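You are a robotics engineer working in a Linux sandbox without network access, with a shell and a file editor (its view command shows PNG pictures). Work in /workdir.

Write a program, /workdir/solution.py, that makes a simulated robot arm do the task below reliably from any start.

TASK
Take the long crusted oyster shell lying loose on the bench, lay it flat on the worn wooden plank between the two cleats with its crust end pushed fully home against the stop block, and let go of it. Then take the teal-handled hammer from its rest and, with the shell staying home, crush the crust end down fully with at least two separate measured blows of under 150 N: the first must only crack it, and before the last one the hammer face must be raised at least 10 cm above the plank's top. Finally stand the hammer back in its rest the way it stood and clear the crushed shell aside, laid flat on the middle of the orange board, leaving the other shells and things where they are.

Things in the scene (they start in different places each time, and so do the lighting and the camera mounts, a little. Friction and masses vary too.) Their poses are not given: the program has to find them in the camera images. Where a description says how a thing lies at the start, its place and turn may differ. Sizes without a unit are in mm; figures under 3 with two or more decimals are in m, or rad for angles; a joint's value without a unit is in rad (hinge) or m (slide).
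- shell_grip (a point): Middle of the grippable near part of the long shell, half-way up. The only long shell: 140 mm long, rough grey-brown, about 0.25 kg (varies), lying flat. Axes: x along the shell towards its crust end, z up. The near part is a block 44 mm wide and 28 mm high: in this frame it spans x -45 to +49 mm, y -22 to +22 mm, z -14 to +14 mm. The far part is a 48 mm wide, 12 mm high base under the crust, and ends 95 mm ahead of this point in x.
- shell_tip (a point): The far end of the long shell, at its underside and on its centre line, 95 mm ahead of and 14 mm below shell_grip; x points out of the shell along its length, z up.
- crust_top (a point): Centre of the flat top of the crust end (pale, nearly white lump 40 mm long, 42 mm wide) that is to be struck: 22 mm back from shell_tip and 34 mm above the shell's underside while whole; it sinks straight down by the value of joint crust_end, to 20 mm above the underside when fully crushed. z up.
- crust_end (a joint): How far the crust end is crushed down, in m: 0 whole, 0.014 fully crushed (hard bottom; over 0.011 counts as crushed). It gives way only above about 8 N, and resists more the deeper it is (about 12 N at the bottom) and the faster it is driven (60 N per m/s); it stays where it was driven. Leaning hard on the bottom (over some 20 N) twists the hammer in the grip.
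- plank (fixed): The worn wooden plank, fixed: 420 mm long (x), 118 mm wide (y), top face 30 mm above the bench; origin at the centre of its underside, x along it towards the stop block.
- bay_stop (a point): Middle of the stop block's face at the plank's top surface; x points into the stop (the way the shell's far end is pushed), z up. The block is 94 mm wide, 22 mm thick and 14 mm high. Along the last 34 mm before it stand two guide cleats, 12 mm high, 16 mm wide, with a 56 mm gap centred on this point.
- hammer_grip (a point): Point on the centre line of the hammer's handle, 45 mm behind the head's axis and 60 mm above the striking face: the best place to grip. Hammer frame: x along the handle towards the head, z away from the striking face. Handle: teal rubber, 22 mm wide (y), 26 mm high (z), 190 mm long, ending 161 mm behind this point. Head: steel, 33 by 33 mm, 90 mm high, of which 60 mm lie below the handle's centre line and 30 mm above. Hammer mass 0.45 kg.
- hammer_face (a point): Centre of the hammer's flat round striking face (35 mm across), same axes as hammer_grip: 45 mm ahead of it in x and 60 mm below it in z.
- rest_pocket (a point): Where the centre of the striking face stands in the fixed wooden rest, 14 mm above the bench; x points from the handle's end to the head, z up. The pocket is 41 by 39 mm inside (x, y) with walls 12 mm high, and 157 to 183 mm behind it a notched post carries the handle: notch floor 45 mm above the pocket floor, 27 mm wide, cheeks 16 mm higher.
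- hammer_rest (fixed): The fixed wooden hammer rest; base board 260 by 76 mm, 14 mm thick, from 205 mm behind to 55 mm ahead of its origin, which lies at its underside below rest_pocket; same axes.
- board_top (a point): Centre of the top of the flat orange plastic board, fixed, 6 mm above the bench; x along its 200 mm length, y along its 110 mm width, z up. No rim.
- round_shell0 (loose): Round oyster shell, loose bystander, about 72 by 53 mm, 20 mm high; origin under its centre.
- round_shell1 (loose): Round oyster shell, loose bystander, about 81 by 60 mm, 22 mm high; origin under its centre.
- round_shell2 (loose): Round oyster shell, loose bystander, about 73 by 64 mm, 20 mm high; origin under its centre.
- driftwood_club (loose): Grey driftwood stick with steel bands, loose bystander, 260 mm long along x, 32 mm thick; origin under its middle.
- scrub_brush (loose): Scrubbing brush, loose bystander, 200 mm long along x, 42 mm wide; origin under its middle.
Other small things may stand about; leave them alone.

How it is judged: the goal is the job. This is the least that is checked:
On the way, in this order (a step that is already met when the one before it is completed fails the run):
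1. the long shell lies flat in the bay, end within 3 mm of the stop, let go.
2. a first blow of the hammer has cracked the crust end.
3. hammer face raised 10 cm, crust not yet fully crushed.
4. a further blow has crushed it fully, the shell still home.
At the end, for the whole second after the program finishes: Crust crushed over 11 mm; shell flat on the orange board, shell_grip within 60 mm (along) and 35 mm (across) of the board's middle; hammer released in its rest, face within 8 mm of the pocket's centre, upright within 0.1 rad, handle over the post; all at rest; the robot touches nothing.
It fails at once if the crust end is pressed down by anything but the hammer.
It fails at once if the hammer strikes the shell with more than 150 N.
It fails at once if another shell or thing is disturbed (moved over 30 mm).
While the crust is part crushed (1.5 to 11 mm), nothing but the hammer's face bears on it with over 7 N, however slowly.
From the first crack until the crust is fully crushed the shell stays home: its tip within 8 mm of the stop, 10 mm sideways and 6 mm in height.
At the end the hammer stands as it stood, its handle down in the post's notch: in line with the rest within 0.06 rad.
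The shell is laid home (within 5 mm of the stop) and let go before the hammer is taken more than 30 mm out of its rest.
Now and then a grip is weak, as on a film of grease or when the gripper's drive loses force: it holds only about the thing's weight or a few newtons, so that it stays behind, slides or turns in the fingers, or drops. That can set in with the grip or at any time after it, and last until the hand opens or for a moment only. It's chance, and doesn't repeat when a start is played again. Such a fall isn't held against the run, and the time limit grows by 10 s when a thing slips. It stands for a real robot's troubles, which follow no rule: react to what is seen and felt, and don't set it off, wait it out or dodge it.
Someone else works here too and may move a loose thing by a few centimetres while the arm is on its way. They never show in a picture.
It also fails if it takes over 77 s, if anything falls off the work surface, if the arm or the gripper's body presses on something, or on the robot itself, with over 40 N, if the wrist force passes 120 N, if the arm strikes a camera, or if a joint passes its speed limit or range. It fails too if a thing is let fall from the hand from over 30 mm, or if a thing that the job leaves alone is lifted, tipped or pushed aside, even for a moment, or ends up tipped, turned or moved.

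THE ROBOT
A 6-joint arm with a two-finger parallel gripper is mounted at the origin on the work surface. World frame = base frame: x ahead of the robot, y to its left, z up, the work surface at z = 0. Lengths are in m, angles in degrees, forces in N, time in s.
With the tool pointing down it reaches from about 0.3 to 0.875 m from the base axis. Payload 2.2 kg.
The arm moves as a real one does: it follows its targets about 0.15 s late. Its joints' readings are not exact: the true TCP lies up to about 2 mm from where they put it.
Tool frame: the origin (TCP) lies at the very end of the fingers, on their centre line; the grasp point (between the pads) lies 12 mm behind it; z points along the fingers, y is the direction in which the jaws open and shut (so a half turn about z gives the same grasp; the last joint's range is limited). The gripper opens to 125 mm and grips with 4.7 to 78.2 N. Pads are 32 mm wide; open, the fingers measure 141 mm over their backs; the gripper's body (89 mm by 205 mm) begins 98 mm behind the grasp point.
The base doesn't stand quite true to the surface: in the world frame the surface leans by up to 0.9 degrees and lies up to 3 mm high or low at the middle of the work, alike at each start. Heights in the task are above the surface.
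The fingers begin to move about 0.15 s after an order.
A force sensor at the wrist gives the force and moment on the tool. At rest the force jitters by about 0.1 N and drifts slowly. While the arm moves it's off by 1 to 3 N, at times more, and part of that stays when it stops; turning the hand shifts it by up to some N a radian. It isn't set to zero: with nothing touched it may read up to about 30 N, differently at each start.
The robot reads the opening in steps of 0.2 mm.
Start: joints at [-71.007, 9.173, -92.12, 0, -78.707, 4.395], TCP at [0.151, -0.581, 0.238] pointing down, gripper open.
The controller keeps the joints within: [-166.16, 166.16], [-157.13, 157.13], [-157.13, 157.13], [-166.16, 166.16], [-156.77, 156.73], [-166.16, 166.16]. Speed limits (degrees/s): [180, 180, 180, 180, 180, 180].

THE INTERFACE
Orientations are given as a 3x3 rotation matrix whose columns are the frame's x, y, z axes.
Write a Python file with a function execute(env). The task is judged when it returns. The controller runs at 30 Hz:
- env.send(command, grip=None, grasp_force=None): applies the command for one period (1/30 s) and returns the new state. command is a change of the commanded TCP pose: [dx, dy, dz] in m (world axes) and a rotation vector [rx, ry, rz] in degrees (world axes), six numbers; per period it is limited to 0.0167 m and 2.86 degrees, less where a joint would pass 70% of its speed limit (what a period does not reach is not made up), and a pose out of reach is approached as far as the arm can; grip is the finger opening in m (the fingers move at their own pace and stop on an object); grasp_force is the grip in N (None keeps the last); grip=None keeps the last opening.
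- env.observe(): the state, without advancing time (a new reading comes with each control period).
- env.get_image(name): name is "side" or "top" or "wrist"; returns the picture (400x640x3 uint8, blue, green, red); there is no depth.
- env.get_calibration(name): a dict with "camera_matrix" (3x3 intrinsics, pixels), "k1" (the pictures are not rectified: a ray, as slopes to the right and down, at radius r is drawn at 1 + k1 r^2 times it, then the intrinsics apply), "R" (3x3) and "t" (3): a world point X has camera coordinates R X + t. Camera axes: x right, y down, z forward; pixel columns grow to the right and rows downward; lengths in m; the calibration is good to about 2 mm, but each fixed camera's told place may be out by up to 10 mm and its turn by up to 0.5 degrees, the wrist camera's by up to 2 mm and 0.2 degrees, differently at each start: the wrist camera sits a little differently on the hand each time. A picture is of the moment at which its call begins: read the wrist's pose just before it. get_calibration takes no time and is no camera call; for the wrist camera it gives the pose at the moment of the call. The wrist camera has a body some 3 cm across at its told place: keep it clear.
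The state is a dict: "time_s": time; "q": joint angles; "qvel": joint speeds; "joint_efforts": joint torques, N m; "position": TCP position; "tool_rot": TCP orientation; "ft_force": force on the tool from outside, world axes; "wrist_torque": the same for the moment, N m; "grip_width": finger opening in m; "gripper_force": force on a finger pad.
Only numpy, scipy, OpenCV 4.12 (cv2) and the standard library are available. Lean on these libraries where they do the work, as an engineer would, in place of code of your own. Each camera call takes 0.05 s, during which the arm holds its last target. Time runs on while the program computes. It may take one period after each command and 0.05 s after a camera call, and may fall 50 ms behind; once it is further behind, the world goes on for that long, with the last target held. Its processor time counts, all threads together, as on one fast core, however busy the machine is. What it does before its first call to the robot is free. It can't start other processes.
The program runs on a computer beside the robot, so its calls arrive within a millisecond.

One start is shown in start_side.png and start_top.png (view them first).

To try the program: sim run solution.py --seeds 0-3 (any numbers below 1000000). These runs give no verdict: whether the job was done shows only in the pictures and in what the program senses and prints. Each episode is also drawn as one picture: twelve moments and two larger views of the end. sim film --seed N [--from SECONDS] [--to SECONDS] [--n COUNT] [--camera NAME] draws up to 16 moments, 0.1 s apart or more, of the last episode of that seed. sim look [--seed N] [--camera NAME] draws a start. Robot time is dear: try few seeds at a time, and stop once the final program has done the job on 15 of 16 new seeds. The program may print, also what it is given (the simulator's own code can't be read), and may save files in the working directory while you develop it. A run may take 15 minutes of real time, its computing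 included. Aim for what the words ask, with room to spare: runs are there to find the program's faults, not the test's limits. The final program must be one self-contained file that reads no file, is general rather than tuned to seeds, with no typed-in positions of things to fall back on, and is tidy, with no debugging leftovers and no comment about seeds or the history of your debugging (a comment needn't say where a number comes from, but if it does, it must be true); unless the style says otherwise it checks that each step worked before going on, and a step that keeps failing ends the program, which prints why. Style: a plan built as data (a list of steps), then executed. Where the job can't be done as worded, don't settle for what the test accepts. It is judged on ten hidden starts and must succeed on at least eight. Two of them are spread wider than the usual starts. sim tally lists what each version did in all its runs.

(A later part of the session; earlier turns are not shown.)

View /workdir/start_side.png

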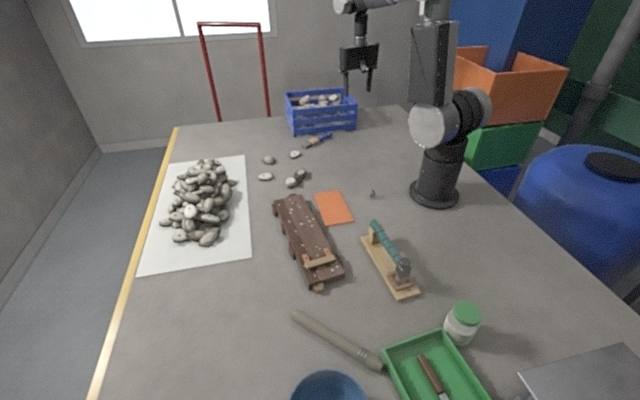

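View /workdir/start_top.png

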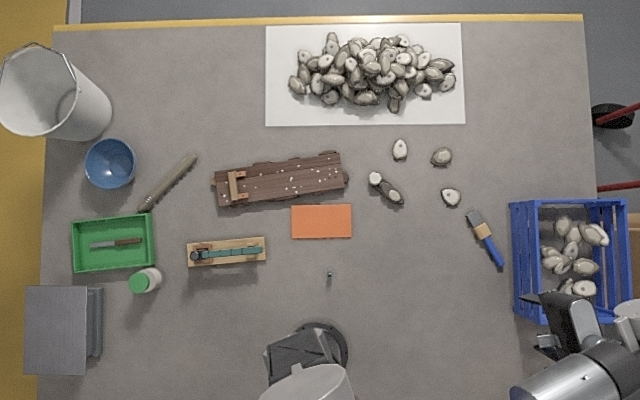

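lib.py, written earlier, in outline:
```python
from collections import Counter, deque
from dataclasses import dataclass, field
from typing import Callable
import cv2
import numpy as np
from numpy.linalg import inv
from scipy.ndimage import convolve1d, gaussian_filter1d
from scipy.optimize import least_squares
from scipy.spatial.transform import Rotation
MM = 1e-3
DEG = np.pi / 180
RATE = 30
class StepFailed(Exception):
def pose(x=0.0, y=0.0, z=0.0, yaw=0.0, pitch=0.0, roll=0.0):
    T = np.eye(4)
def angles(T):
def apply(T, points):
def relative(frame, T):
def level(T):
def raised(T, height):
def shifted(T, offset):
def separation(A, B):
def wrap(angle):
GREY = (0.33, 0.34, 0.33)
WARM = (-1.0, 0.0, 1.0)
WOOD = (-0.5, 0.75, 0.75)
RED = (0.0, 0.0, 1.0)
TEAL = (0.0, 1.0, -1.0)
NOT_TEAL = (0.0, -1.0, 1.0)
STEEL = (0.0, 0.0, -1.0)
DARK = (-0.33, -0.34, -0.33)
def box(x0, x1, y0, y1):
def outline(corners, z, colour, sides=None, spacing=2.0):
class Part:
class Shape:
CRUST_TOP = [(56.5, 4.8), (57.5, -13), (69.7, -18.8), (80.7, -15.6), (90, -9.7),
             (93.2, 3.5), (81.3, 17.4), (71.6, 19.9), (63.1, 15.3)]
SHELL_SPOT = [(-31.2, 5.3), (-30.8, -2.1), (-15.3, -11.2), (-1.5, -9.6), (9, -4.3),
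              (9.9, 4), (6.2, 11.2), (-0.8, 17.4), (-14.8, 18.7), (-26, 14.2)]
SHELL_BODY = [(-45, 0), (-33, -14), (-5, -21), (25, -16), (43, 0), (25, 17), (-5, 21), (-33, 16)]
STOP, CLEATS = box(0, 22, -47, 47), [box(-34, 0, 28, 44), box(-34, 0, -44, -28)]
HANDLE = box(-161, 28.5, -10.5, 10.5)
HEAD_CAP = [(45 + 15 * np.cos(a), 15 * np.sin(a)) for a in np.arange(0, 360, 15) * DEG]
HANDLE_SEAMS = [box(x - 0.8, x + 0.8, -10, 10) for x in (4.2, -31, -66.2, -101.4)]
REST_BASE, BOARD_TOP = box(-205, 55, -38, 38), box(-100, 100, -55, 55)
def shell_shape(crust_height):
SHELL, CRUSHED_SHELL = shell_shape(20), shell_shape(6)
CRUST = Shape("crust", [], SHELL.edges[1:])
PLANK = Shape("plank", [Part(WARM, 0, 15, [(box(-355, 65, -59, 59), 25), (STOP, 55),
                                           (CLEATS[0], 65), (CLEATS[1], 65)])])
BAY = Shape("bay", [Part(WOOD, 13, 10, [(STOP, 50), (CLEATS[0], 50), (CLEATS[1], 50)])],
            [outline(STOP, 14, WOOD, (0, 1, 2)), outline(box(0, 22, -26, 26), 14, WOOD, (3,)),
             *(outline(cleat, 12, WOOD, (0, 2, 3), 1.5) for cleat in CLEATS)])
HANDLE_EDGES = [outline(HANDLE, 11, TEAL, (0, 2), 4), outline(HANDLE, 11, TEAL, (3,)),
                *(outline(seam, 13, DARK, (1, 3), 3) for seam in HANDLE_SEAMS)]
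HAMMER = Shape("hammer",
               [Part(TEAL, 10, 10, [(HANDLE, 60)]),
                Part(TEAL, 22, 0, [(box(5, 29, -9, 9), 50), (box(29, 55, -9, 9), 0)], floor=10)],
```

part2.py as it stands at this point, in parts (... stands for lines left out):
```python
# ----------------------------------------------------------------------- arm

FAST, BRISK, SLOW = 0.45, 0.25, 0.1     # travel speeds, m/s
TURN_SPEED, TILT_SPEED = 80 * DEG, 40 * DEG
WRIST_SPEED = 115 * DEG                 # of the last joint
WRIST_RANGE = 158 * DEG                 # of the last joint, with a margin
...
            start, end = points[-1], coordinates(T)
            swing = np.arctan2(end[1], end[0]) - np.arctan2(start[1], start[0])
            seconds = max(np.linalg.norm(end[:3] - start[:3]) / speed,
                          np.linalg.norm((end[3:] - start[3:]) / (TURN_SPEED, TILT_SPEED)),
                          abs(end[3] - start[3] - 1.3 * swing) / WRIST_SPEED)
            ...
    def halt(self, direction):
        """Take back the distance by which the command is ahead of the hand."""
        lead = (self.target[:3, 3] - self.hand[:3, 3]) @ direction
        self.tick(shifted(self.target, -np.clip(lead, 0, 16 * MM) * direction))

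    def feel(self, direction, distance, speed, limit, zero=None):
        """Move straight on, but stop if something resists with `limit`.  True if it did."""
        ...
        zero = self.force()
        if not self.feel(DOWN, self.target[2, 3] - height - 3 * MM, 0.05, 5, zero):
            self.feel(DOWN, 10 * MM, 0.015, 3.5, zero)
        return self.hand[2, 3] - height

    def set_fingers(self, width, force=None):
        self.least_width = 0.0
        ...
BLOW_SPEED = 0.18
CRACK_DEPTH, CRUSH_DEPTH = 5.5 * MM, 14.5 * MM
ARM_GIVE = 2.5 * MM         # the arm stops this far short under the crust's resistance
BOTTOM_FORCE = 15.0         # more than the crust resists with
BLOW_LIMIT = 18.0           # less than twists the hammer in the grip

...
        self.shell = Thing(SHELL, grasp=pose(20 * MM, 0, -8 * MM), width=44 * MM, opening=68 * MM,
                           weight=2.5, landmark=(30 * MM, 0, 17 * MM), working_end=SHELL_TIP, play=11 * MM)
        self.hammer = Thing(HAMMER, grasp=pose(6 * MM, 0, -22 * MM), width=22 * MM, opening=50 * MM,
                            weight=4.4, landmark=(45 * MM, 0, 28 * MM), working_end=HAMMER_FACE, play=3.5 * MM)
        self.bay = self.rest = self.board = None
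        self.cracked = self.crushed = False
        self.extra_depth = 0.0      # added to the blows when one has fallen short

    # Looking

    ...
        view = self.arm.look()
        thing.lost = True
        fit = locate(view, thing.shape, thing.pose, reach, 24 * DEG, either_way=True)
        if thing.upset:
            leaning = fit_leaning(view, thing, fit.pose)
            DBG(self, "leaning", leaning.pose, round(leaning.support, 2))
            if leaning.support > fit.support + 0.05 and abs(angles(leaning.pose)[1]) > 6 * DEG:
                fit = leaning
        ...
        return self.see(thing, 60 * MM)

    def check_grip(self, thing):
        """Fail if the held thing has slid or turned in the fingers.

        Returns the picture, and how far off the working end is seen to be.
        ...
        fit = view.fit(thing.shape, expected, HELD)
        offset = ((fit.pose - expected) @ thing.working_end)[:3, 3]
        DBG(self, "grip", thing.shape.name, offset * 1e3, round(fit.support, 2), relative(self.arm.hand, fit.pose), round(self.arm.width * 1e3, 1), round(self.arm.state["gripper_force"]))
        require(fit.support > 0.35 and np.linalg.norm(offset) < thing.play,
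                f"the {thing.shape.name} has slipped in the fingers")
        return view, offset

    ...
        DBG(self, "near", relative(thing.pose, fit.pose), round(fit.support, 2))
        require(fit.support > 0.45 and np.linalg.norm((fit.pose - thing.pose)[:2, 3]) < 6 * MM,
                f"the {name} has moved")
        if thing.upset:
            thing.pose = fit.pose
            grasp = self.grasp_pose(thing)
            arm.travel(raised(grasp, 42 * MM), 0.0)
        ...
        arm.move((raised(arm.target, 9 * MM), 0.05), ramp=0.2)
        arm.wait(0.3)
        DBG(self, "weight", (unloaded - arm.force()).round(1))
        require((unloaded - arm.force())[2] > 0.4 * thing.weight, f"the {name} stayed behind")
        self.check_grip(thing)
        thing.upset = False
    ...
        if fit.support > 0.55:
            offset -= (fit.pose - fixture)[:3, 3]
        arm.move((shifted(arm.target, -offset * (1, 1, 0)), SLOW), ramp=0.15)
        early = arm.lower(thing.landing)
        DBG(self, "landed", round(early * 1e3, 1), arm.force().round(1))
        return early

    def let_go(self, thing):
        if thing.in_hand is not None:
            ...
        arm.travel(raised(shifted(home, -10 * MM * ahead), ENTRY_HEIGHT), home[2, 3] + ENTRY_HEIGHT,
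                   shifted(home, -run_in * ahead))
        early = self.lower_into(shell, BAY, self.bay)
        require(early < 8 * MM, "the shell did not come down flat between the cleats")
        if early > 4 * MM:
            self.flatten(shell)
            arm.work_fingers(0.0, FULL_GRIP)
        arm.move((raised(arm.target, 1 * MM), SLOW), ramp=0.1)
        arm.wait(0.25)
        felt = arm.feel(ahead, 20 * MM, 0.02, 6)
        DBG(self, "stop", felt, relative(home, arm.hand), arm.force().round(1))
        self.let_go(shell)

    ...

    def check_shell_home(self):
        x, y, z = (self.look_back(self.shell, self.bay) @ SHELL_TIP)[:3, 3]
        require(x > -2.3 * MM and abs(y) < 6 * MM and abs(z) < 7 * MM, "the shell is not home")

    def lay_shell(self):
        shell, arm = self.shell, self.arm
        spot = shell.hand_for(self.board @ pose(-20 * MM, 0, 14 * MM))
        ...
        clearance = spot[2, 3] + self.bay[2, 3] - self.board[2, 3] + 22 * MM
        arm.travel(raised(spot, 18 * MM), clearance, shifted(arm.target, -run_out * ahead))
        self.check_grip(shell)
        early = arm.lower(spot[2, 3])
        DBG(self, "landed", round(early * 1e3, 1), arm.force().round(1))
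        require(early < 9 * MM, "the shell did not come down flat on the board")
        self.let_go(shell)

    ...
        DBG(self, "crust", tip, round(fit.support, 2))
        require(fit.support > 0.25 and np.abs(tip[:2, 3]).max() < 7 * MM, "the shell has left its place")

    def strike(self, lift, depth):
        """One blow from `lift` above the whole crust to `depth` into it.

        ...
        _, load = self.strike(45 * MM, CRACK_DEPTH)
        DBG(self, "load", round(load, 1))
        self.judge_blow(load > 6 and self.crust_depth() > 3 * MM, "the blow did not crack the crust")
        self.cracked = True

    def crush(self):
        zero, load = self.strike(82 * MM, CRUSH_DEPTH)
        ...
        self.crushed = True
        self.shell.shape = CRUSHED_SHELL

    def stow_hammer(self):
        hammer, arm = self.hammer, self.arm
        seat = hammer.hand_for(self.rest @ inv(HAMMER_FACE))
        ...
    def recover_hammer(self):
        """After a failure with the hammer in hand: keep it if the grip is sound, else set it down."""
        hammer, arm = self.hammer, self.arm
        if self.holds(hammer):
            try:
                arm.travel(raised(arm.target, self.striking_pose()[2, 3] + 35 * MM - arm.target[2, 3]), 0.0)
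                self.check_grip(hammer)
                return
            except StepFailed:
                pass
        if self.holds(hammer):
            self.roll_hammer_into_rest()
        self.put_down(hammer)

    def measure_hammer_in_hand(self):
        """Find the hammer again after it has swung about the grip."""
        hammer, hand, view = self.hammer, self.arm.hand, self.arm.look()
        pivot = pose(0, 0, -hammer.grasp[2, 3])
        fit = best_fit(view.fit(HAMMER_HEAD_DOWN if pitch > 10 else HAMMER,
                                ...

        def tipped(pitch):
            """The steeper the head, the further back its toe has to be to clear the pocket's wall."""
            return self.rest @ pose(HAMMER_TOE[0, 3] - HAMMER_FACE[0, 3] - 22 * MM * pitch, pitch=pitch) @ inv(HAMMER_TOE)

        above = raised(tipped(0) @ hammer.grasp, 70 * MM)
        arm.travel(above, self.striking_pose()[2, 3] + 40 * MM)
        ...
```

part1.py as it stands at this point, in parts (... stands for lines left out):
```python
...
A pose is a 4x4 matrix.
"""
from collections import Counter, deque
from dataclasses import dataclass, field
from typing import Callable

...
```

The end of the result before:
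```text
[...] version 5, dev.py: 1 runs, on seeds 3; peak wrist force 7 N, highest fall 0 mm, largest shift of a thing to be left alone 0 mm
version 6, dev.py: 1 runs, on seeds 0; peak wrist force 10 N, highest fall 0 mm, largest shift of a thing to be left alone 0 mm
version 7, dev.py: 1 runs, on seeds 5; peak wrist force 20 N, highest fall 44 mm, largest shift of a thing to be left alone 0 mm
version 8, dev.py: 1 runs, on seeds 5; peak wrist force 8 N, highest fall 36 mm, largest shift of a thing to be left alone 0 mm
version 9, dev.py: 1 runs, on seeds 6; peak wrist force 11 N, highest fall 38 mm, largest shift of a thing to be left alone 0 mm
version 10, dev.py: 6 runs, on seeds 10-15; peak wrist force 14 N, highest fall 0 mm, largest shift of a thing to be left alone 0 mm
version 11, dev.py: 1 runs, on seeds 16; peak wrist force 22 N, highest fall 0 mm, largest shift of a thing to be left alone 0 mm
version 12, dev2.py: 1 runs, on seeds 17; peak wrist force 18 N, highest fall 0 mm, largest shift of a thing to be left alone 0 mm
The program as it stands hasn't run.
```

```bash
cd /workdir; cat part1.py part2.py dbg.py > lib.py; cat > t12.py <<'E'
import pickle,glob,lib as S
from lib import *
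np.set_printoptions(suppress=True,precision=1,linewidth=220)
SNUG=UNITS*(.7,.7,1,.2,.4,.1)
for f in sorted(glob.glob('d/r21[7-9]*')):
    L,I=pickle.load(open(f,'rb'));inh=None;o=[]
    for n,c,im,st in I:
        w=st['grip_width']
        if not .018<w<.025: inh=None;continue
        h=pose(*st['position']);h[:3,:3]=st['tool_rot']@FLIP;v=View(n,c,im)
        if inh is None: inh=relative(h,v.fit(HAMMER,h@pose(-.0063,0,.0212),NUDGED).pose);o.append('|');continue
        e=h@inh;a=v.fit(HAMMER,e,SNUG,(2,));b=v.fit(HAMMER,e,HELD)
        d=lambda x:((x.pose-e)@HAMMER_FACE)[:3,3]*1e3
        o.append(f"{st['time_s']:.0f}:{a.support:.2f}/{b.support:.2f}/{np.linalg.norm(d(b)):.1f}")
    print(f[5:9],*o)
E
python3 t12.py
```

```text
7322 | 23:0.67/0.70/1.3 26:0.17/0.17/2.0 27:0.14/0.16/3.9 28:0.13/0.20/4.6 | | | 48:0.44/0.66/9.2 | | |
7563
7884 | 33:0.69/0.70/0.6 36:0.10/0.17/3.6 37:0.11/0.22/4.0 38:0.07/0.18/4.8
8631 | 22:0.64/0.64/0.5 23:0.55/0.57/1.2 24:0.52/0.57/1.2 24:0.65/0.65/0.5 25:0.63/0.60/0.6 26:0.66/0.67/0.5 28:0.65/0.66/0.7 30:0.65/0.63/0.8 31:0.65/0.64/0.7
8637 | 23:0.75/0.76/1.2 25:0.59/0.60/0.6 25:0.58/0.59/0.4 26:0.57/0.58/0.3 27:0.58/0.57/0.9 28:0.64/0.64/0.5 29:0.58/0.57/0.3 31:0.76/0.77/1.3 33:0.73/0.72/1.1
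8643 | 22:0.64/0.66/0.2 24:0.55/0.59/0.5 24:0.61/0.59/0.8 25:0.52/0.54/0.3 26:0.57/0.60/0.8 27:0.54/0.57/0.3 29:0.61/0.60/0.8 30:0.66/0.70/0.3 32:0.66/0.73/0.5
8685 | 23:0.70/0.69/1.5 25:0.39/0.69/7.8 25:0.43/0.72/7.8 27:0.57/0.75/6.0 | 36:0.75/0.76/0.7 37:0.66/0.66/1.2 37:0.64/0.64/1.0 38:0.63/0.65/0.8 39:0.58/0.59/1.0 40:0.69/0.70/0.9 41:0.66/0.67/0.6 43:0.73/0.73/0.5 44:0.71/0.75/0.6
8763 | 21:0.66/0.66/1.2 22:0.59/0.61/1.9 23:0.59/0.58/1.6 23:0.55/0.55/0.5 24:0.58/0.59/1.6 25:0.60/0.61/0.9 27:0.60/0.59/1.9 28:0.64/0.63/0.8 30:0.69/0.69/0.5
8774 | 21:0.54/0.57/1.1 23:0.54/0.57/0.9 23:0.53/0.58/1.1 24:0.54/0.54/0.3 25:0.51/0.53/1.0 26:0.57/0.60/0.6 27:0.47/0.51/0.7 29:0.61/0.63/0.3 30:0.55/0.59/0.8
9122 | | 30:0.35/0.67/5.8 | 36:0.66/0.71/2.7 38:0.51/0.57/3.1 38:0.51/0.59/3.2 39:0.49/0.57/2.2 40:0.13/0.38/3.3 40:0.13/0.46/3.8 42:0.17/0.59/10.2 | 52:0.66/0.70/2.1 54:0.51/0.59/2.9 54:0.49/0.57/2.9 55:0.49/0.54/1.9 56:0.51/0.58/3.3 56:0.48/0.57/2.3 57:0.48/0.61/3.3 57:0.46/0.57/3.0 58:0.52/0.58/2.4 59:0.49/0.58/3.1 60:0.57/0.61/2.4 61:0.58/0.63/2.6 63:0.69/0.72/1.6 65:0.65/0.71/1.6
9367 | 32:0.71/0.67/0.3 33:0.66/0.69/0.6 33:0.67/0.65/0.4 34:0.64/0.66/0.6 35:0.60/0.63/0.3 36:0.69/0.70/0.4 38:0.61/0.63/0.4 40:0.53/0.72/5.2 41:0.11/0.16/5.4 42:0.12/0.14/9.2 | 53:0.45/0.75/9.0 54:0.45/0.72/9.4 56:0.41/0.69/9.5
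```

```bash
cd /workdir; python3 - <<'E'
s=open('part2.py').read()
def rep(a,b):
    global s
    assert s.count(a)==1,a
    s=s.replace(a,b)
rep("play=3.5 * MM","play=4.3 * MM")
rep("""        self.tick(shifted(self.target, -np.clip(lead, 0, 16 * MM) * direction))
""","""        while lead > 0:
            self.tick(shifted(self.target, -min(lead, LONGEST_STEP) * direction))
            lead -= LONGEST_STEP
""")
rep("TURN_SPEED, TILT","LONGEST_STEP = 16 * MM                  # per period\nTURN_SPEED, TILT")
rep("""        require(fit.support > 0.35 and np.linalg.norm(offset) < thing.play,
""","""        require(self.arm.state["gripper_force"] > FULL_GRIP / 2, "the grip has lost its force")
        require(fit.support > 0.4 and np.linalg.norm(offset) < thing.play,
""")
rep('"""Fail if the held thing has slid or turned in the fingers.','"""Fail if the grip is weak, or the held thing has slid or turned in the fingers.')
rep("> 0.4 * thing.weight","> thing.weight / 2")
rep("early < 8 * MM","early < 10 * MM")
rep("early < 9 * MM","early < 12 * MM")
rep("""        if thing.upset:
            thing.pose = fit.pose
""","""        if thing.upset and separation(fit.pose, thing.pose) > 2 * MM:
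            thing.pose = fit.pose
""")
rep("""        self.extra_depth = 0.0      # added to the blows when one has fallen short
""","""        self.struck = False         # some blow has met resistance
        self.extra_depth = 0.0      # added to the blows when one has fallen short
""")
a=s.index("    def strike(self");b=s.index("    def stow_hammer")
s=s[:a]+'''    def gauge_face(self):
        """Check the grip on the hammer, and take the face's height from the picture."""
        _, offset = self.check_grip(self.hammer)
        self.hammer.in_hand = raised(self.hammer.in_hand, offset[2])

    def strike(self, lift, depth):
        """One blow from `lift` above the whole crust to `depth` into it.

        Returns the force sensor's reading before the blow, and the load at its end.
        """
        arm = self.arm
        arm.travel(raised(self.striking_pose(), lift), 0.0)
        self.gauge_face()
        require(-self.crust_depth() > lift - 8 * MM, "the hammer did not rise far enough")
        zero = arm.force()
        # The run-up is smooth; the stroke is then cut off at full speed.
        end = raised(self.striking_pose(), -depth - ARM_GIVE - self.extra_depth)
        run_up = arm.path([(raised(end, -50 * MM), BLOW_SPEED)], 0.4)
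        for target in [T for T in run_up if T[2, 3] > end[2, 3]] + [end] * 9:
            arm.tick(target)
            load = (arm.force(1) - zero)[2]
            if load > BLOW_LIMIT:
                arm.halt(DOWN)
                break
        self.struck |= load > CRUST_FORCE
        DBG(self, "load", round(load, 1), round(self.crust_depth() * 1e3, 1))
        return zero, load

    def crack(self):
        self.strike(45 * MM, CRACK_DEPTH)
        self.gauge_face()
        DBG(self, "crack depth", round(self.crust_depth() * 1e3, 1))
        if not self.struck:
            self.extra_depth += 1.5 * MM
        require(self.struck and self.crust_depth() > 3 * MM, "the blow did not crack the crust")
        self.cracked = True

    def crush(self):
        zero, load = self.strike(82 * MM, CRUSH_DEPTH)
        bottomed = load > BOTTOM_FORCE or self.arm.feel(DOWN, 4 * MM, 0.01, BOTTOM_FORCE, zero)
        self.gauge_face()
        DBG(self, "crush depth", bottomed, round(self.crust_depth() * 1e3, 1))
        if not bottomed:
            self.extra_depth += 1.5 * MM
        require(bottomed and self.crust_depth() > 11.5 * MM, "the blow did not crush the crust fully")
        print(f"The crust is crushed by {self.crust_depth() / MM:.1f} mm, down to its hard bottom.")
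        self.crushed = True
        self.shell.shape = CRUSHED_SHELL

'''.replace("        self.cracked = True\n",'        print(f"The crust is cracked by {self.crust_depth() / MM:.1f} mm.")\n        self.cracked = True\n')+s[b:]
rep("BOTTOM_FORCE = 15.0 ","CRUST_FORCE = 6.0           # a little less than the crust resists with\nBOTTOM_FORCE = 15.0 ")
rep("""            return self.rest @ pose(HAMMER_TOE[0, 3] - HAMMER_FACE[0, 3] - 22 * MM * pitch, pitch=pitch) @ inv(HAMMER_TOE)
""","""            ahead = (HAMMER_TOE - HAMMER_FACE)[0, 3] - 22 * MM * pitch
            return self.rest @ pose(ahead, pitch=pitch) @ inv(HAMMER_TOE)
""")
rep("""        if self.holds(hammer):
            try:
                arm.travel(raised(arm.target, self.striking_pose()[2, 3] + 35 * MM - arm.target[2, 3]), 0.0)
                self.check_grip(hammer)
                return
            except StepFailed:
                pass
        if self.holds(hammer):
            self.roll_hammer_into_rest()
        self.put_down(hammer)
""","""        if self.holds(hammer):
            arm.travel(raised(arm.target, (self.striking_pose() - arm.target)[2, 3] + 35 * MM), 0.0)
            with suppress(StepFailed):
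                self.check_grip(hammer)
                return
            self.roll_hammer_into_rest()
        self.put_down(hammer)
""")
rep('''        require(x > -2.3 * MM and abs(y) < 6 * MM and abs(z) < 7 * MM, "the shell is not home")
''','''        require(x > -2.3 * MM and abs(y) < 6 * MM and abs(z) < 7 * MM, "the shell is not home")
        print(f"The shell is home, {max(-x, 0) / MM:.1f} mm from the stop.")
''')
rep("felt = arm.feel(ahead","arm.feel(ahead");rep('"stop", felt,','"stop",')
rep("""        early = arm.lower(spot[2, 3])
        DBG(self, "landed", round(early * 1e3, 1), arm.force().round(1))
        require(early < 12 * MM,""","""        require(arm.lower(spot[2, 3]) < 12 * MM,""")
rep("""        early = arm.lower(thing.landing)
        DBG(self, "landed", round(early * 1e3, 1), arm.force().round(1))
        return early
""","""        return arm.lower(thing.landing)
""")
rep("        return self.hand[2, 3] - height\n","        DBG(None, 'landed', round((self.hand[2, 3] - height) * 1e3, 1))\n        return self.hand[2, 3] - height\n")
open('part2.py','w').write(s)
s=open('part1.py').read()
rep("from dataclasses","from contextlib import suppress\nfrom dataclasses")
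open('part1.py','w').write(s)
E
cat part1.py part2.py | grep -v "DBG(" > solution.py; python3 -m pyflakes solution.py 2>&1 | head; awk 'length>112{print FILENAME": "FNR": "length}' solution.py; cat solution.py
```

```text
solution.py:717:9: local variable 'felt' is assigned to but never used
solution.py: 869: 122
"""Crush the crust end of the long oyster shell with the hammer, then tidy up.

The job is the list PLAN at the end of this file; execute() runs it.  Things are
found roughly by template matching and exactly by fitting their outlines to the
wrist camera's pictures.  Contacts are felt with the wrist force sensor.

Lengths are in m and angles in rad, except in the shape tables, which are in mm.
A pose is a 4x4 matrix.
"""
from collections import Counter, deque
from dataclasses import dataclass, field
from typing import Callable

import cv2
import numpy as np
from numpy.linalg import inv
from scipy.ndimage import convolve1d, gaussian_filter1d
from scipy.optimize import least_squares
from scipy.spatial.transform import Rotation

cv2.setNumThreads(1)

MM = 1e-3
DEG = np.pi / 180
RATE = 30


class StepFailed(Exception):
    """A step did not work; the message says why."""


# ------------------------------------------------------------------ geometry

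def pose(x=0.0, y=0.0, z=0.0, yaw=0.0, pitch=0.0, roll=0.0):
    T = np.eye(4)
    T[:3, :3] = Rotation.from_euler("ZYX", [yaw, pitch, roll]).as_matrix()
    T[:3, 3] = x, y, z
    return T


def angles(T):
    """Yaw, pitch and roll of a pose."""
    return Rotation.from_matrix(T[:3, :3]).as_euler("ZYX")


def apply(T, points):
    return np.asarray(points) @ T[:3, :3].T + T[:3, 3]


def relative(frame, T):
    return inv(frame) @ T


def level(T):
    return pose(*T[:3, 3], angles(T)[0])


def raised(T, height):
    return pose(z=height) @ T


def shifted(T, offset):
    return pose(*offset) @ T


def separation(A, B):
    return np.linalg.norm(A[:3, 3] - B[:3, 3])


def wrap(angle):
    return (angle + np.pi) % (2 * np.pi) - np.pi


# -------------------------------------------------------------------- shapes

# Weights on blue, green and red that make a part brighter than what is round it.
GREY = (0.33, 0.34, 0.33)
WARM = (-1.0, 0.0, 1.0)
WOOD = (-0.5, 0.75, 0.75)
RED = (0.0, 0.0, 1.0)
TEAL = (0.0, 1.0, -1.0)
NOT_TEAL = (0.0, -1.0, 1.0)
STEEL = (0.0, 0.0, -1.0)
DARK = (-0.33, -0.34, -0.33)


def box(x0, x1, y0, y1):
    return [(x0, y0), (x1, y0), (x1, y1), (x0, y1)]


def outline(corners, z, colour, sides=None, spacing=2.0):
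    """Sample an anticlockwise polygon: rows of point, outward normal and colour."""
    corners = np.array(corners, float)
    rows = []
    for i in range(len(corners)) if sides is None else sides:
        start, along = corners[i], corners[(i + 1) % len(corners)] - corners[i]
        length = np.linalg.norm(along)
        normal = along[1] / length, -along[0] / length, 0
        count = max(2, int(length / spacing))
        for share in (np.arange(count) + 1) / (count + 1):
            rows.append([*np.r_[start + along * share, z] * MM, *normal, *colour])
    return np.array(rows)


@dataclass
class Part:
    """A template: polygons painted in order, each with its brightness over the background."""
    colour: tuple
    height: float
    margin: float       # how much background is included round the polygons
    patches: list
    floor: float = None     # everything dimmer than this counts alike


@dataclass
class Shape:
    """How a thing looks from above, in its own frame."""
    name: str
    parts: list
    edges: list = field(default_factory=list)


CRUST_TOP = [(55.5, 3.2), (56.5, -13.7), (71.0, -20.7), (81.9, -17.5), (90.4, -12.1),
             (93.9, 2.3), (81.9, 16.4), (71.6, 19.0), (62.3, 14.0)]
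SHELL_SPOT = [(-30.9, 4.6), (-30.5, -3.5), (-15.8, -12.1), (-1.1, -10.4), (8.8, -5.4),
              (9.8, 3.5), (6.7, 9.4), (-1.0, 16.2), (-15.0, 17.5), (-25.9, 13.1)]
SHELL_BODY = [(-45, 0), (-33, -14), (-5, -21), (25, -16), (43, 0), (25, 17), (-5, 21), (-33, 16)]
STOP, CLEATS = box(0, 22, -47, 47), [box(-34, 0, 28, 44), box(-34, 0, -44, -28)]
HANDLE = box(-161, 28.5, -10.5, 10.5)
HEAD_CAP = [(45 + 15.8 * np.cos(a), 15 * np.sin(a)) for a in np.arange(0, 360, 15) * DEG]
HANDLE_SEAMS = [box(x - 0.8, x + 0.8, -10, 10) for x in (4.4, -30.6, -65.6, -100.6)]
REST_BASE, BOARD_TOP = box(-205, 55, -38, 38), box(-100, 100, -55, 55)


def shell_shape(crust_height):
    return Shape("long shell",
                 [Part(GREY, 14, 0, [(SHELL_BODY, -40), (SHELL_SPOT, 25)]),
                  Part(GREY, crust_height - 3, 8, [(CRUST_TOP, 90)])],
                 [outline(SHELL_SPOT, 14, GREY), outline(CRUST_TOP, crust_height, GREY)])


# Frames: shell_grip, bay_stop, hammer_grip, rest_pocket and board_top.
SHELL, CRUSHED_SHELL = shell_shape(20), shell_shape(6)
CRUST = Shape("crust", [], SHELL.edges[1:])
PLANK = Shape("plank", [Part(WARM, 0, 15, [(box(-355, 65, -59, 59), 25), (STOP, 55),
                                           (CLEATS[0], 65), (CLEATS[1], 65)])])
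BAY = Shape("bay", [Part(WOOD, 13, 10, [(STOP, 50), (CLEATS[0], 50), (CLEATS[1], 50)])],
            [outline(STOP, 14, WOOD, (0, 1, 2)), outline(box(0, 22, -26, 26), 14, WOOD, (3,)),
             *(outline(cleat, 12, WOOD, (0, 2, 3), 1.5) for cleat in CLEATS)])
HANDLE_EDGES = [outline(HANDLE, 11, TEAL, (0, 2), 4), outline(HANDLE, 11, TEAL, (3,)),
                *(outline(seam, 13, DARK, (1, 3), 3) for seam in HANDLE_SEAMS)]
HAMMER = Shape("hammer",
               [Part(TEAL, 10, 10, [(HANDLE, 60)]),
                Part(TEAL, 22, 0, [(box(5, 29, -9, 9), 50), (box(29, 55, -9, 9), 0)], floor=10)],
               [*HANDLE_EDGES, outline(box(52, 61.3, -15, 15), 13, STEEL, (0, 1, 2)),
                outline(HEAD_CAP, 28, STEEL, (4, 5, 6, 7, 16, 17, 18, 19)),
                outline(HEAD_CAP, 28, NOT_TEAL, (10, 11, 12, 13))])
HAMMER_HEAD_DOWN = Shape("hammer", [], [*HANDLE_EDGES, outline(box(0, 27.5, -8, 8), 12, TEAL, (1,), 1.5),
                                        outline(HEAD_CAP, 28, STEEL, range(-7, 7))])
REST = Shape("hammer rest", [],
             [outline(REST_BASE, -2, RED, (0, 2), 5), outline(REST_BASE, -2, RED, (1,))])
BOARD = Shape("orange board", [Part(WARM, 0, 20, [(BOARD_TOP, 120)])],
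              [outline(BOARD_TOP, 0, WARM, None, 6)])

# From afar, one more part tells the two ends apart: a paler crust, a darker head.
FAR_SHELL = Shape("long shell", [*SHELL.parts, Part(
    GREY, 17, 0, [(box(8, 48, -9, 9), -50), (box(-22, 0, -5, 9), 25), (box(63, 85, -11, 9), 70)])])
FAR_HAMMER = Shape("hammer", [HAMMER.parts[0], Part(
    GREY, 15, 0, [(box(-155, 20, -6, 6), 40), (box(32, 58, -12, 12), 0)])])


# -------------------------------------------------------------------- vision

def draw_part(part, middle, scale, radius, fine=4):
    """A part's template and the weight of each of its pixels."""
    size = 2 * radius + 1
    paint, cover = np.zeros((2, size * fine, size * fine), np.float32)
    for polygon, brightness in part.patches:
        corners = np.int32(np.round(((polygon - middle) * scale + radius + 0.5) * fine - 0.5))
        cv2.fillPoly(paint, [corners], brightness)
        cv2.fillPoly(cover, [corners], 1)
        cv2.polylines(cover, [corners], True, 1, max(1, int(2 * part.margin * scale * fine)))
    return [cv2.resize(a, (size, size), interpolation=cv2.INTER_AREA) for a in (paint * cover, cover)]


def correlate(plan, paint, cover, yaw):
    """Weighted normalised correlation with a turned template; faint patterns score low."""
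    turn = cv2.getRotationMatrix2D((len(paint) // 2,) * 2, -yaw / DEG, 1)
    template, weight = (cv2.warpAffine(a, turn, paint.shape) for a in (paint, cover))
    template = template / np.maximum(weight, 1e-3) - template.sum() / weight.sum()
    match, total, energy = (cv2.matchTemplate(a, kernel, cv2.TM_CCORR) for a, kernel in
                            ((plan, template * weight), (plan, weight), (plan ** 2, weight)))
    contrast = np.maximum(energy - total ** 2 / weight.sum(), 0)
    wanted = (template ** 2 * weight).sum()
    return match / np.sqrt((contrast + 0.1 * wanted) * wanted)


@dataclass
class Fit:
    pose: np.ndarray
    support: float      # share of the visible outline that lies on an edge in the picture


class View:
    """One picture with its calibration."""
    WRIST_ROWS = 318    # the gripper's body fills the wrist picture below this row

    def __init__(self, name, calibration, image):
        self.K, self.k1 = np.array(calibration["camera_matrix"]), calibration["k1"]
        self.R, self.t = np.array(calibration["R"]), np.array(calibration["t"])
        self.image = image[:self.WRIST_ROWS if name == "wrist" else None].astype(np.float32)

    def project(self, points):
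        camera = points @ self.R.T + self.t
        slope = np.clip(camera[..., :2] / np.maximum(camera[..., 2:], MM), -1.1, 1.1)
        slope = slope * (1 + self.k1 * (slope ** 2).sum(-1, keepdims=True))
        return slope * self.K.diagonal()[:2] + self.K[:2, 2]

    def slid(self, T, point, distance):
        """T moved towards the camera along the line of sight to its `point`."""
        sight = -self.R.T @ self.t - apply(T, point)
        return shifted(T, distance * sight / np.linalg.norm(sight))

    def inside(self, pixels):
        return ((pixels >= 1) & (pixels <= np.array(self.image.shape[1::-1]) - 2)).all(-1)

    def search(self, shape, centre, reach, yaws, cell):
        """Best match of a level shape within `reach` (x, y) of `centre`: pose and score.

        The picture is redrawn as a plan with pixels of size `cell`.  The score is
        the geometric mean of the parts' normalised correlations with it.
        """
        corners = np.vstack([polygon for part in shape.parts for polygon, _ in part.patches])
        middle = (corners.min(0) + corners.max(0)) / 2
        scale = MM / cell
        extent = np.linalg.norm(corners - middle, axis=1).max() + max(p.margin for p in shape.parts)
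        radius = int(extent * scale) + 1
        half = np.int32(np.broadcast_to(reach, 2) / cell + np.linalg.norm(middle) * scale) + radius
        xs, ys = (centre[i] + cell * np.arange(-half[i], half[i] + 1) for i in (0, 1))

        layers = []
        for part in shape.parts:
            plane = np.stack(np.broadcast_arrays(xs, ys[:, None], centre[2] + part.height * MM), -1)
            pixels = self.project(plane).astype(np.float32)
            channel = cv2.GaussianBlur(self.image @ np.float32(part.colour), (0, 0), 0.7)
            channel -= np.median(channel[::4, ::4])
            if part.floor is not None:
                channel = np.maximum(channel - part.floor, 0)
            layers.append((cv2.remap(channel, pixels, None, cv2.INTER_LINEAR),
                           *draw_part(part, middle, scale, radius)))

        best = None, -np.inf
        for yaw in yaws:
            scores = [np.maximum(correlate(*layer, yaw), 0) for layer in layers]
            score = np.prod(scores, axis=0) ** (1 / len(layers))
            _, peak, _, (column, row) = cv2.minMaxLoc(score)
            if peak > best[1]:
                spot = pose(xs[column + radius], ys[row + radius], centre[2], yaw)
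                best = spot @ pose(*-middle * MM), peak
        return best

    def find_edges(self, edges, T, reach):
        """Look `reach` pixels either side of an outline for the edges it stands for."""
        points = apply(T, edges[:, :3])
        pixels = self.project(points)
        along = np.cross((0, 0, 1), edges[:, 3:6]) @ T[:3, :3].T
        tangent = self.project(points + along * MM) - pixels
        normal = tangent[:, ::-1] * (-1, 1) / (np.linalg.norm(tangent, axis=1, keepdims=True) + 1e-9)
        steps = np.arange(-reach - 2, reach + 2.1, 0.5)
        probes = (pixels[:, None] + steps[:, None] * normal[:, None]).astype(np.float32)
        colours = cv2.remap(self.image, probes, None, cv2.INTER_LINEAR, borderMode=cv2.BORDER_REPLICATE)
        profile = np.einsum("nkc,nc->nk", colours, edges[:, 6:])
        fall = -2 * gaussian_filter1d(profile, 1.5, axis=1, order=1, mode="nearest")
        peak = 3 + np.argmax((fall * np.exp(-0.5 * (steps / reach) ** 2))[:, 3:-3], axis=1)
        before, top, after = (fall[np.arange(len(peak)), peak + i] for i in (-1, 0, 1))
        shift = np.clip((after - before) / (2 * np.maximum(2 * top - before - after, 1e-6)), -1, 1)
        offset = steps[peak] + shift / 2
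        visible = self.inside(pixels + 2 * normal) & self.inside(pixels - 2 * normal)
        return pixels + offset[:, None] * normal, normal, offset, visible, visible & (top > 3)

    def fit(self, shape, guess, spread, reaches=(8, 4, 2)):
        """Fit a shape's outline.  `spread` is how far x, y, z, yaw, pitch, roll may be off."""
        edges = np.vstack(shape.edges)
        change = np.zeros(6)        # in units of the spread
        for reach in reaches:
            target, normal, _, _, found = self.find_edges(edges, guess @ pose(*change * spread), reach)

            def error(change):
                pixels = self.project(apply(guess @ pose(*change * spread), edges[found, :3]))
                return ((pixels - target[found]) * normal[found]).sum(1) / (reach / 4)

            def misfit(trial):
                """Linearised errors under a Cauchy loss, and the pull back to the guess."""
                errors = start + slopes @ (trial - change)
                return np.r_[0.3 * np.sign(errors) * np.sqrt(np.log1p(errors ** 2)), trial]

            start = error(change)
            slopes = np.column_stack([(error(change + step) - start) / 0.01 for step in 0.01 * np.eye(6)])
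            change = least_squares(misfit, change, method="lm", xtol=1e-3, ftol=1e-3).x
        T = guess @ pose(*change * spread)
        _, _, offset, visible, found = self.find_edges(edges, T, 3)
        return Fit(T, np.sum(found & (np.abs(offset) < 1)) / max(visible.sum(), len(edges) / 4))


# ----------------------------------------------------------------------- arm

FAST, BRISK, SLOW = 0.45, 0.25, 0.1     # travel speeds, m/s
TURN_SPEED, TILT_SPEED = 80 * DEG, 40 * DEG
WRIST_SPEED = 115 * DEG                 # of the last joint
WRIST_RANGE = 158 * DEG                 # of the last joint, with a margin
FULL_GRIP, LIGHT_GRIP = 78.0, 4.7
START = pose(0.151, -0.581, 0.238, -75.4 * DEG)     # the arm's commanded pose at the start
FLIP = np.diag([1.0, -1.0, -1.0])
DOWN = np.array([0.0, 0.0, -1.0])


def wrist_angle(T):
    """The last joint's angle when the hand points down at pose T."""
    return wrap(np.arctan2(T[1, 3], T[0, 3]) - angles(T)[0])


def coordinates(T):
    """x, y, z, yaw and pitch of a hand pose, the yaw taken within the last joint's range."""
    return np.r_[T[:3, 3], np.arctan2(T[1, 3], T[0, 3]) - wrist_angle(T), angles(T)[1]]


class Arm:
    """Moves the hand frame: the tool frame turned over, so that z is up when the fingers point down."""

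    def __init__(self, env):
        self.env = env
        self.state = env.observe()
        self.target = START
        self.forces = deque([self.state["ft_force"]], maxlen=4)
        self.least_width = 0.0      # a narrower opening means that the load has gone
< truncated lines 338-630 >
...rs met something beside the {name}")
        arm.wait(0.1)
        unloaded = arm.force(3)
        arm.work_fingers(0.0, FULL_GRIP)
        require(abs(arm.width - thing.width) < 5 * MM, f"the fingers missed the {name}")
        arm.least_width = thing.width - 8 * MM
        thing.landing = arm.target[2, 3]

        # The pads square the thing to the hand; the camera tells where it has ended up.
        x, _, z = relative(arm.hand, thing.pose)[:3, 3]
        thing.in_hand = pose(x, 0, z, 0 if grasp[:3, 0] @ thing.pose[:3, 0] > 0 else np.pi)
        spread = HELD if thing is self.hammer and thing.upset else NUDGED
        fit = arm.look().fit(thing.shape, arm.hand @ thing.in_hand, spread)
        require(fit.support > 0.35, f"the {name} does not lie in the hand as it should")
        seen = relative(arm.hand, fit.pose)
        thing.in_hand = pose(*seen[:3, 3], angles(thing.in_hand)[0], angles(seen)[1])

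        arm.move((raised(arm.target, 9 * MM), 0.05), ramp=0.2)
        arm.wait(0.3)
        require((unloaded - arm.force())[2] > 0.4 * thing.weight, f"the {name} stayed behind")
        self.check_grip(thing)
        thing.upset = False

    def lower_into(self, thing, shape, fixture):
        """Line the held thing up on a fixture just below and let it down.  Returns how early it landed."""
        arm = self.arm
        view, offset = self.check_grip(thing)
        fit = view.fit(shape, fixture, NUDGED, (6, 2))
        if fit.support > 0.55:
            offset -= (fit.pose - fixture)[:3, 3]
        arm.move((shifted(arm.target, -offset * (1, 1, 0)), SLOW), ramp=0.15)
        early = arm.lower(thing.landing)
        return early

    def let_go(self, thing):
        if thing.in_hand is not None:
            thing.pose, thing.in_hand = self.arm.hand @ thing.in_hand, None
        self.arm.work_fingers(thing.opening)

    def holds(self, thing):
        return thing.in_hand is not None and self.arm.width > thing.width - 8 * MM

    def flatten(self, thing):
        """A thing that has landed on one end turns flat when it is let down in a light grip."""
        self.arm.work_fingers(0.0, LIGHT_GRIP)
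        self.arm.feel(DOWN, self.arm.target[2, 3] - thing.landing, 0.03, 10)

    def put_down(self, thing):
        """After a failure: let a held thing down on what is below it, and open the hand."""
        arm = self.arm
        arm.least_width = 0.0
        thing.upset = True
        if self.holds(thing):
            arm.feel(DOWN, arm.target[2, 3] - thing.landing, 0.04, 4)
            if arm.hand[2, 3] > thing.landing + 4 * MM:
                self.flatten(thing)
        elif thing.in_hand is not None:
            thing.lost = True
        self.let_go(thing)

    # The shell

    def pick_shell(self):
        self.hover_over(self.shell)
        self.take(self.shell)

    def put_shell_down(self):
        self.put_down(self.shell)

    def seat_shell(self):
        shell, arm = self.shell, self.arm
        home = shell.hand_for(self.bay @ inv(SHELL_TIP))
        if shell.in_hand[0, 0] < 0:
            # The bay was measured with the hand the other way round, so the camera's
            # sideways error, which shows as the shell's offset in the hand, changes sign.
            home = home @ pose(y=2 * shell.in_hand[1, 3])
        shell.landing = home[2, 3]
        ahead = self.bay[:3, 0]
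        # The last stretch runs along the plank, well clear of the hammer in its rest.
        run_in = np.clip((home - arm.target)[:3, 3] @ ahead, 10 * MM, 200 * MM)
        arm.travel(raised(shifted(home, -10 * MM * ahead), ENTRY_HEIGHT), home[2, 3] + ENTRY_HEIGHT,
                   shifted(home, -run_in * ahead))
        early = self.lower_into(shell, BAY, self.bay)
        require(early < 8 * MM, "the shell did not come down flat between the cleats")
        if early > 4 * MM:
            self.flatten(shell)
            arm.work_fingers(0.0, FULL_GRIP)
        arm.move((raised(arm.target, 1 * MM), SLOW), ramp=0.1)
        arm.wait(0.25)
        felt = arm.feel(ahead, 20 * MM, 0.02, 6)
        self.let_go(shell)

    def look_back(self, thing, frame):
        """Rise from a thing just let go; returns its pose in `frame`."""
        viewpoint = raised(level(self.grasp_pose(thing)), 115 * MM)
        self.arm.travel(viewpoint, viewpoint[2, 3])
        self.see(thing, 25 * MM)
        return relative(frame, thing.pose)

    def check_shell_home(self):
        x, y, z = (self.look_back(self.shell, self.bay) @ SHELL_TIP)[:3, 3]
        require(x > -2.3 * MM and abs(y) < 6 * MM and abs(z) < 7 * MM, "the shell is not home")

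    def lay_shell(self):
        shell, arm = self.shell, self.arm
        spot = shell.hand_for(self.board @ pose(-20 * MM, 0, 14 * MM))
        shell.landing = spot[2, 3]
        ahead = self.bay[:3, 0]
        run_out = np.clip((arm.target - spot)[:3, 3] @ ahead, 0, 200 * MM)
        clearance = spot[2, 3] + self.bay[2, 3] - self.board[2, 3] + 22 * MM
        arm.travel(raised(spot, 18 * MM), clearance, shifted(arm.target, -run_out * ahead))
        self.check_grip(shell)
        early = arm.lower(spot[2, 3])
        require(early < 9 * MM, "the shell did not come down flat on the board")
        self.let_go(shell)

    def check_shell_on_board(self):
        place = self.look_back(self.shell, self.board)
        require(np.all(np.abs(place[:3, 3] - (0, 0, 14 * MM)) < (40 * MM, 20 * MM, 10 * MM))
                and abs(angles(place)[1]) < 4 * DEG, "the shell is not flat on the middle of the board")

    # The hammer

    def pick_hammer(self):
        hammer = self.hammer
        view = self.hover_over(hammer)
        if self.rest is None:
            fit = view.fit(REST, level(hammer.pose) @ HAMMER_FACE, LYING)
            require(fit.support > 0.55, "the hammer's rest is not to be seen")
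            self.rest = level(fit.pose)
        if separation(self.rest, hammer.pose @ HAMMER_FACE) < 7 * MM:
            hammer.pose[2, 3] = self.rest[2, 3] - HAMMER_FACE[2, 3]     # the rest gives the better height
            hammer.upset = False
        self.take(hammer)

    def put_hammer_down(self):
        self.put_down(self.hammer)

    def striking_pose(self):
        """The hand pose in which the hammer's face just touches the whole crust."""
        return self.hammer.hand_for(self.bay @ inv(SHELL_TIP) @ CRUST_MIDDLE @ inv(HAMMER_FACE))

    def crust_depth(self):
        return (self.striking_pose() - self.arm.hand)[2, 3]

    def aim_hammer(self):
        """Stop just short of the crust, where the camera sees it past the hammer's head."""
        touch = self.striking_pose()
        self.arm.travel(touch @ pose(-45 * MM, 0, 28 * MM), touch[2, 3] + 28 * MM)
        self.check_grip(self.hammer)

    def check_crust_home(self):
        fit = self.arm.look().fit(CRUST, self.shell.pose, NUDGED, (10, 5, 2))
        tip = relative(self.bay, fit.pose @ SHELL_TIP)
        require(fit.support > 0.25 and np.abs(tip[:2, 3]).max() < 7 * MM, "the shell has left its place")

    def strike(self, lift, depth):
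        """One blow from `lift` above the whole crust to `depth` into it.

        Returns the force sensor's reading before the blow, and the load at its end.
        """
        arm, touch = self.arm, self.striking_pose()
        arm.travel(raised(touch, lift), 0.0)
        require(-self.crust_depth() > lift - 8 * MM, "the hammer did not rise far enough")
        self.check_grip(self.hammer)
        zero = arm.force()
        # The run-up is smooth; the stroke is then cut off at full speed.
        end = raised(touch, -depth - ARM_GIVE - self.extra_depth)
        run_up = arm.path([(raised(end, -50 * MM), BLOW_SPEED)], 0.4)
        for target in [T for T in run_up if T[2, 3] > end[2, 3]] + [end] * 9:
            arm.tick(target)
            load = (arm.force(1) - zero)[2]
            if load > BLOW_LIMIT:
                arm.halt(DOWN)
                break
        return zero, load

    def judge_blow(self, deep_enough, complaint):
        self.check_grip(self.hammer)
        if not deep_enough:
            self.extra_depth += 1.5 * MM
            raise StepFailed(complaint)

    def crack(self):
        _, load = self.strike(45 * MM, CRACK_DEPTH)
        self.judge_blow(load > 6 and self.crust_depth() > 3 * MM, "the blow did not crack the crust")
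        self.cracked = True

    def crush(self):
        zero, load = self.strike(82 * MM, CRUSH_DEPTH)
        bottomed = load > BOTTOM_FORCE or self.arm.feel(DOWN, 4 * MM, 0.01, BOTTOM_FORCE, zero)
        self.judge_blow(bottomed and self.crust_depth() > 11.5 * MM, "the blow did not crush the crust fully")
        self.crushed = True
        self.shell.shape = CRUSHED_SHELL

    def stow_hammer(self):
        hammer, arm = self.hammer, self.arm
        seat = hammer.hand_for(self.rest @ inv(HAMMER_FACE))
        hammer.landing = seat[2, 3]
        arm.travel(raised(seat, ENTRY_HEIGHT), self.striking_pose()[2, 3] + 20 * MM)
        require(self.lower_into(hammer, REST, self.rest) < 5 * MM, "the hammer did not go into its rest")
        self.check_grip(hammer)
        self.let_go(hammer)

    def check_hammer_stowed(self):
        face = self.look_back(self.hammer, self.rest) @ HAMMER_FACE
        require(np.abs(face[:3, 3]).max() < 6 * MM and np.abs(angles(face)).max() < 2.5 * DEG,
                "the hammer does not stand in its rest as it stood")

    def recover_hammer(self):
        """After a failure with the hammer in hand: keep it if the grip is sound, else set it down."""
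        hammer, arm = self.hammer, self.arm
        if self.holds(hammer):
            try:
                arm.travel(raised(arm.target, self.striking_pose()[2, 3] + 35 * MM - arm.target[2, 3]), 0.0)
                self.check_grip(hammer)
                return
            except StepFailed:
                pass
        if self.holds(hammer):
            self.roll_hammer_into_rest()
        self.put_down(hammer)

    def measure_hammer_in_hand(self):
        """Find the hammer again after it has swung about the grip."""
        hammer, hand, view = self.hammer, self.arm.hand, self.arm.look()
        pivot = pose(0, 0, -hammer.grasp[2, 3])
        fit = best_fit(view.fit(HAMMER_HEAD_DOWN if pitch > 10 else HAMMER,
                                hand @ pivot @ pose(pitch=pitch * DEG) @ pose(-hammer.grasp[0, 3]),
                                1.5 * HELD, (14, 6, 2))
                       for pitch in range(-24, 70, 12))
        require(fit.support > 0.3, "the hammer cannot be made out in the hand")
        x, y, z = relative(hand, fit.pose)[:3, 3]
        hammer.in_hand = pose(x, y, z, 0, angles(relative(hand, fit.pose))[1])

    def roll_hammer_into_rest(self):
        """Put a hammer that hangs head down into the pocket toe first, and turn the hand to level it."""
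        hammer, arm = self.hammer, self.arm

        def tipped(pitch):
            """The steeper the head, the further back its toe has to be to clear the pocket's wall."""
            return self.rest @ pose(HAMMER_TOE[0, 3] - HAMMER_FACE[0, 3] - 22 * MM * pitch, pitch=pitch) @ inv(HAMMER_TOE)

        above = raised(tipped(0) @ hammer.grasp, 70 * MM)
        arm.travel(above, self.striking_pose()[2, 3] + 40 * MM)
        self.measure_hammer_in_hand()
        tilt = max(angles(hammer.in_hand)[1], 0.0)
        start = hammer.hand_for(tipped(tilt))
        arm.travel(raised(start, ENTRY_HEIGHT), 0.0)
        early = arm.lower(start[2, 3])
        arm.move(*((raised(hammer.hand_for(tipped(pitch)), early + 2 * MM), 0.07)
                   for pitch in np.linspace(tilt, 0, 6)))
        arm.wait(0.3)
        hammer.landing = hammer.hand_for(tipped(0))[2, 3] + min(early, 0.0) - 3 * MM


# ---------------------------------------------------------------------- plan

@dataclass
class Step:
    name: str
    action: Callable
    recover: Callable = None        # run after a failure
    back_to: str = None             # the step to go on from then; by default this one
    skip: Callable = None           # true when the step is not needed (any more)
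    tries: int = 4


PLAN = [
    Step("survey the bench", Job.survey),
    Step("measure the board", Job.measure_board),
    Step("measure the bay", Job.measure_bay),

    Step("pick up the shell", Job.pick_shell, Job.put_shell_down, tries=6),
    Step("seat the shell", Job.seat_shell, Job.put_shell_down, "pick up the shell"),
    Step("check that the shell is home", Job.check_shell_home, Job.put_shell_down, "pick up the shell"),

    Step("pick up the hammer", Job.pick_hammer, Job.put_hammer_down,
         skip=lambda job: job.holds(job.hammer), tries=6),
    Step("aim the hammer", Job.aim_hammer, Job.recover_hammer, "pick up the hammer",
         skip=lambda job: job.crushed),
    Step("check that the shell is still home", Job.check_crust_home, Job.stow_hammer, "pick up the shell",
         skip=lambda job: job.cracked),
    Step("crack the crust", Job.crack, Job.recover_hammer, "pick up the hammer",
         skip=lambda job: job.cracked),
    Step("crush the crust", Job.crush, Job.recover_hammer, "pick up the hammer",
         skip=lambda job: job.crushed),
    Step("stand the hammer in its rest", Job.stow_hammer, Job.recover_hammer, "pick up the hammer"),
    Step("check the hammer", Job.check_hammer_stowed, Job.put_hammer_down, "pick up the hammer"),

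    Step("pick up the crushed shell", Job.pick_shell, Job.put_shell_down, tries=6),
    Step("lay the shell on the board", Job.lay_shell, Job.put_shell_down, "pick up the crushed shell"),
    Step("check the shell on the board", Job.check_shell_on_board, Job.put_shell_down,
         "pick up the crushed shell"),
]


def recover(job, step):
    """Run a step's recovery.  If that fails too, only a thing that has fallen can be gone on with."""
    try:
        if step.recover:
            step.recover(job)
    except StepFailed as failure:
        print(f"Recovering from '{step.name}' failed: {failure}.")
        for thing in (job.shell, job.hammer):
            if thing.in_hand is not None and not job.holds(thing):
                job.put_down(thing)
        return not (job.holds(job.shell) or job.holds(job.hammer))
    return True


def execute(env):
    job = Job(env)
    names = [step.name for step in PLAN]
    failures = Counter()
    index = 0
    while index < len(PLAN):
        step = PLAN[index]
        try:
            if not (step.skip and step.skip(job)):
                step.action(job)
            index += 1
        except StepFailed as failure:
            failures[step.name] += 1
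            print(f"{job.arm.state['time_s']:.1f} s: '{step.name}' failed: {failure}.")
            if not recover(job, step) or failures[step.name] >= step.tries:
                print(f"Giving up at '{step.name}': {failure}.")
                return
            index = names.index(step.back_to or step.name)
    print(f"Job done after {job.arm.state['time_s']:.1f} s.")
Traceback (most recent call last):
  File "<stdin>", line 12, in <module>
  File "<stdin>", line 4, in rep
AssertionError: TURN_SPEED, TILT
```

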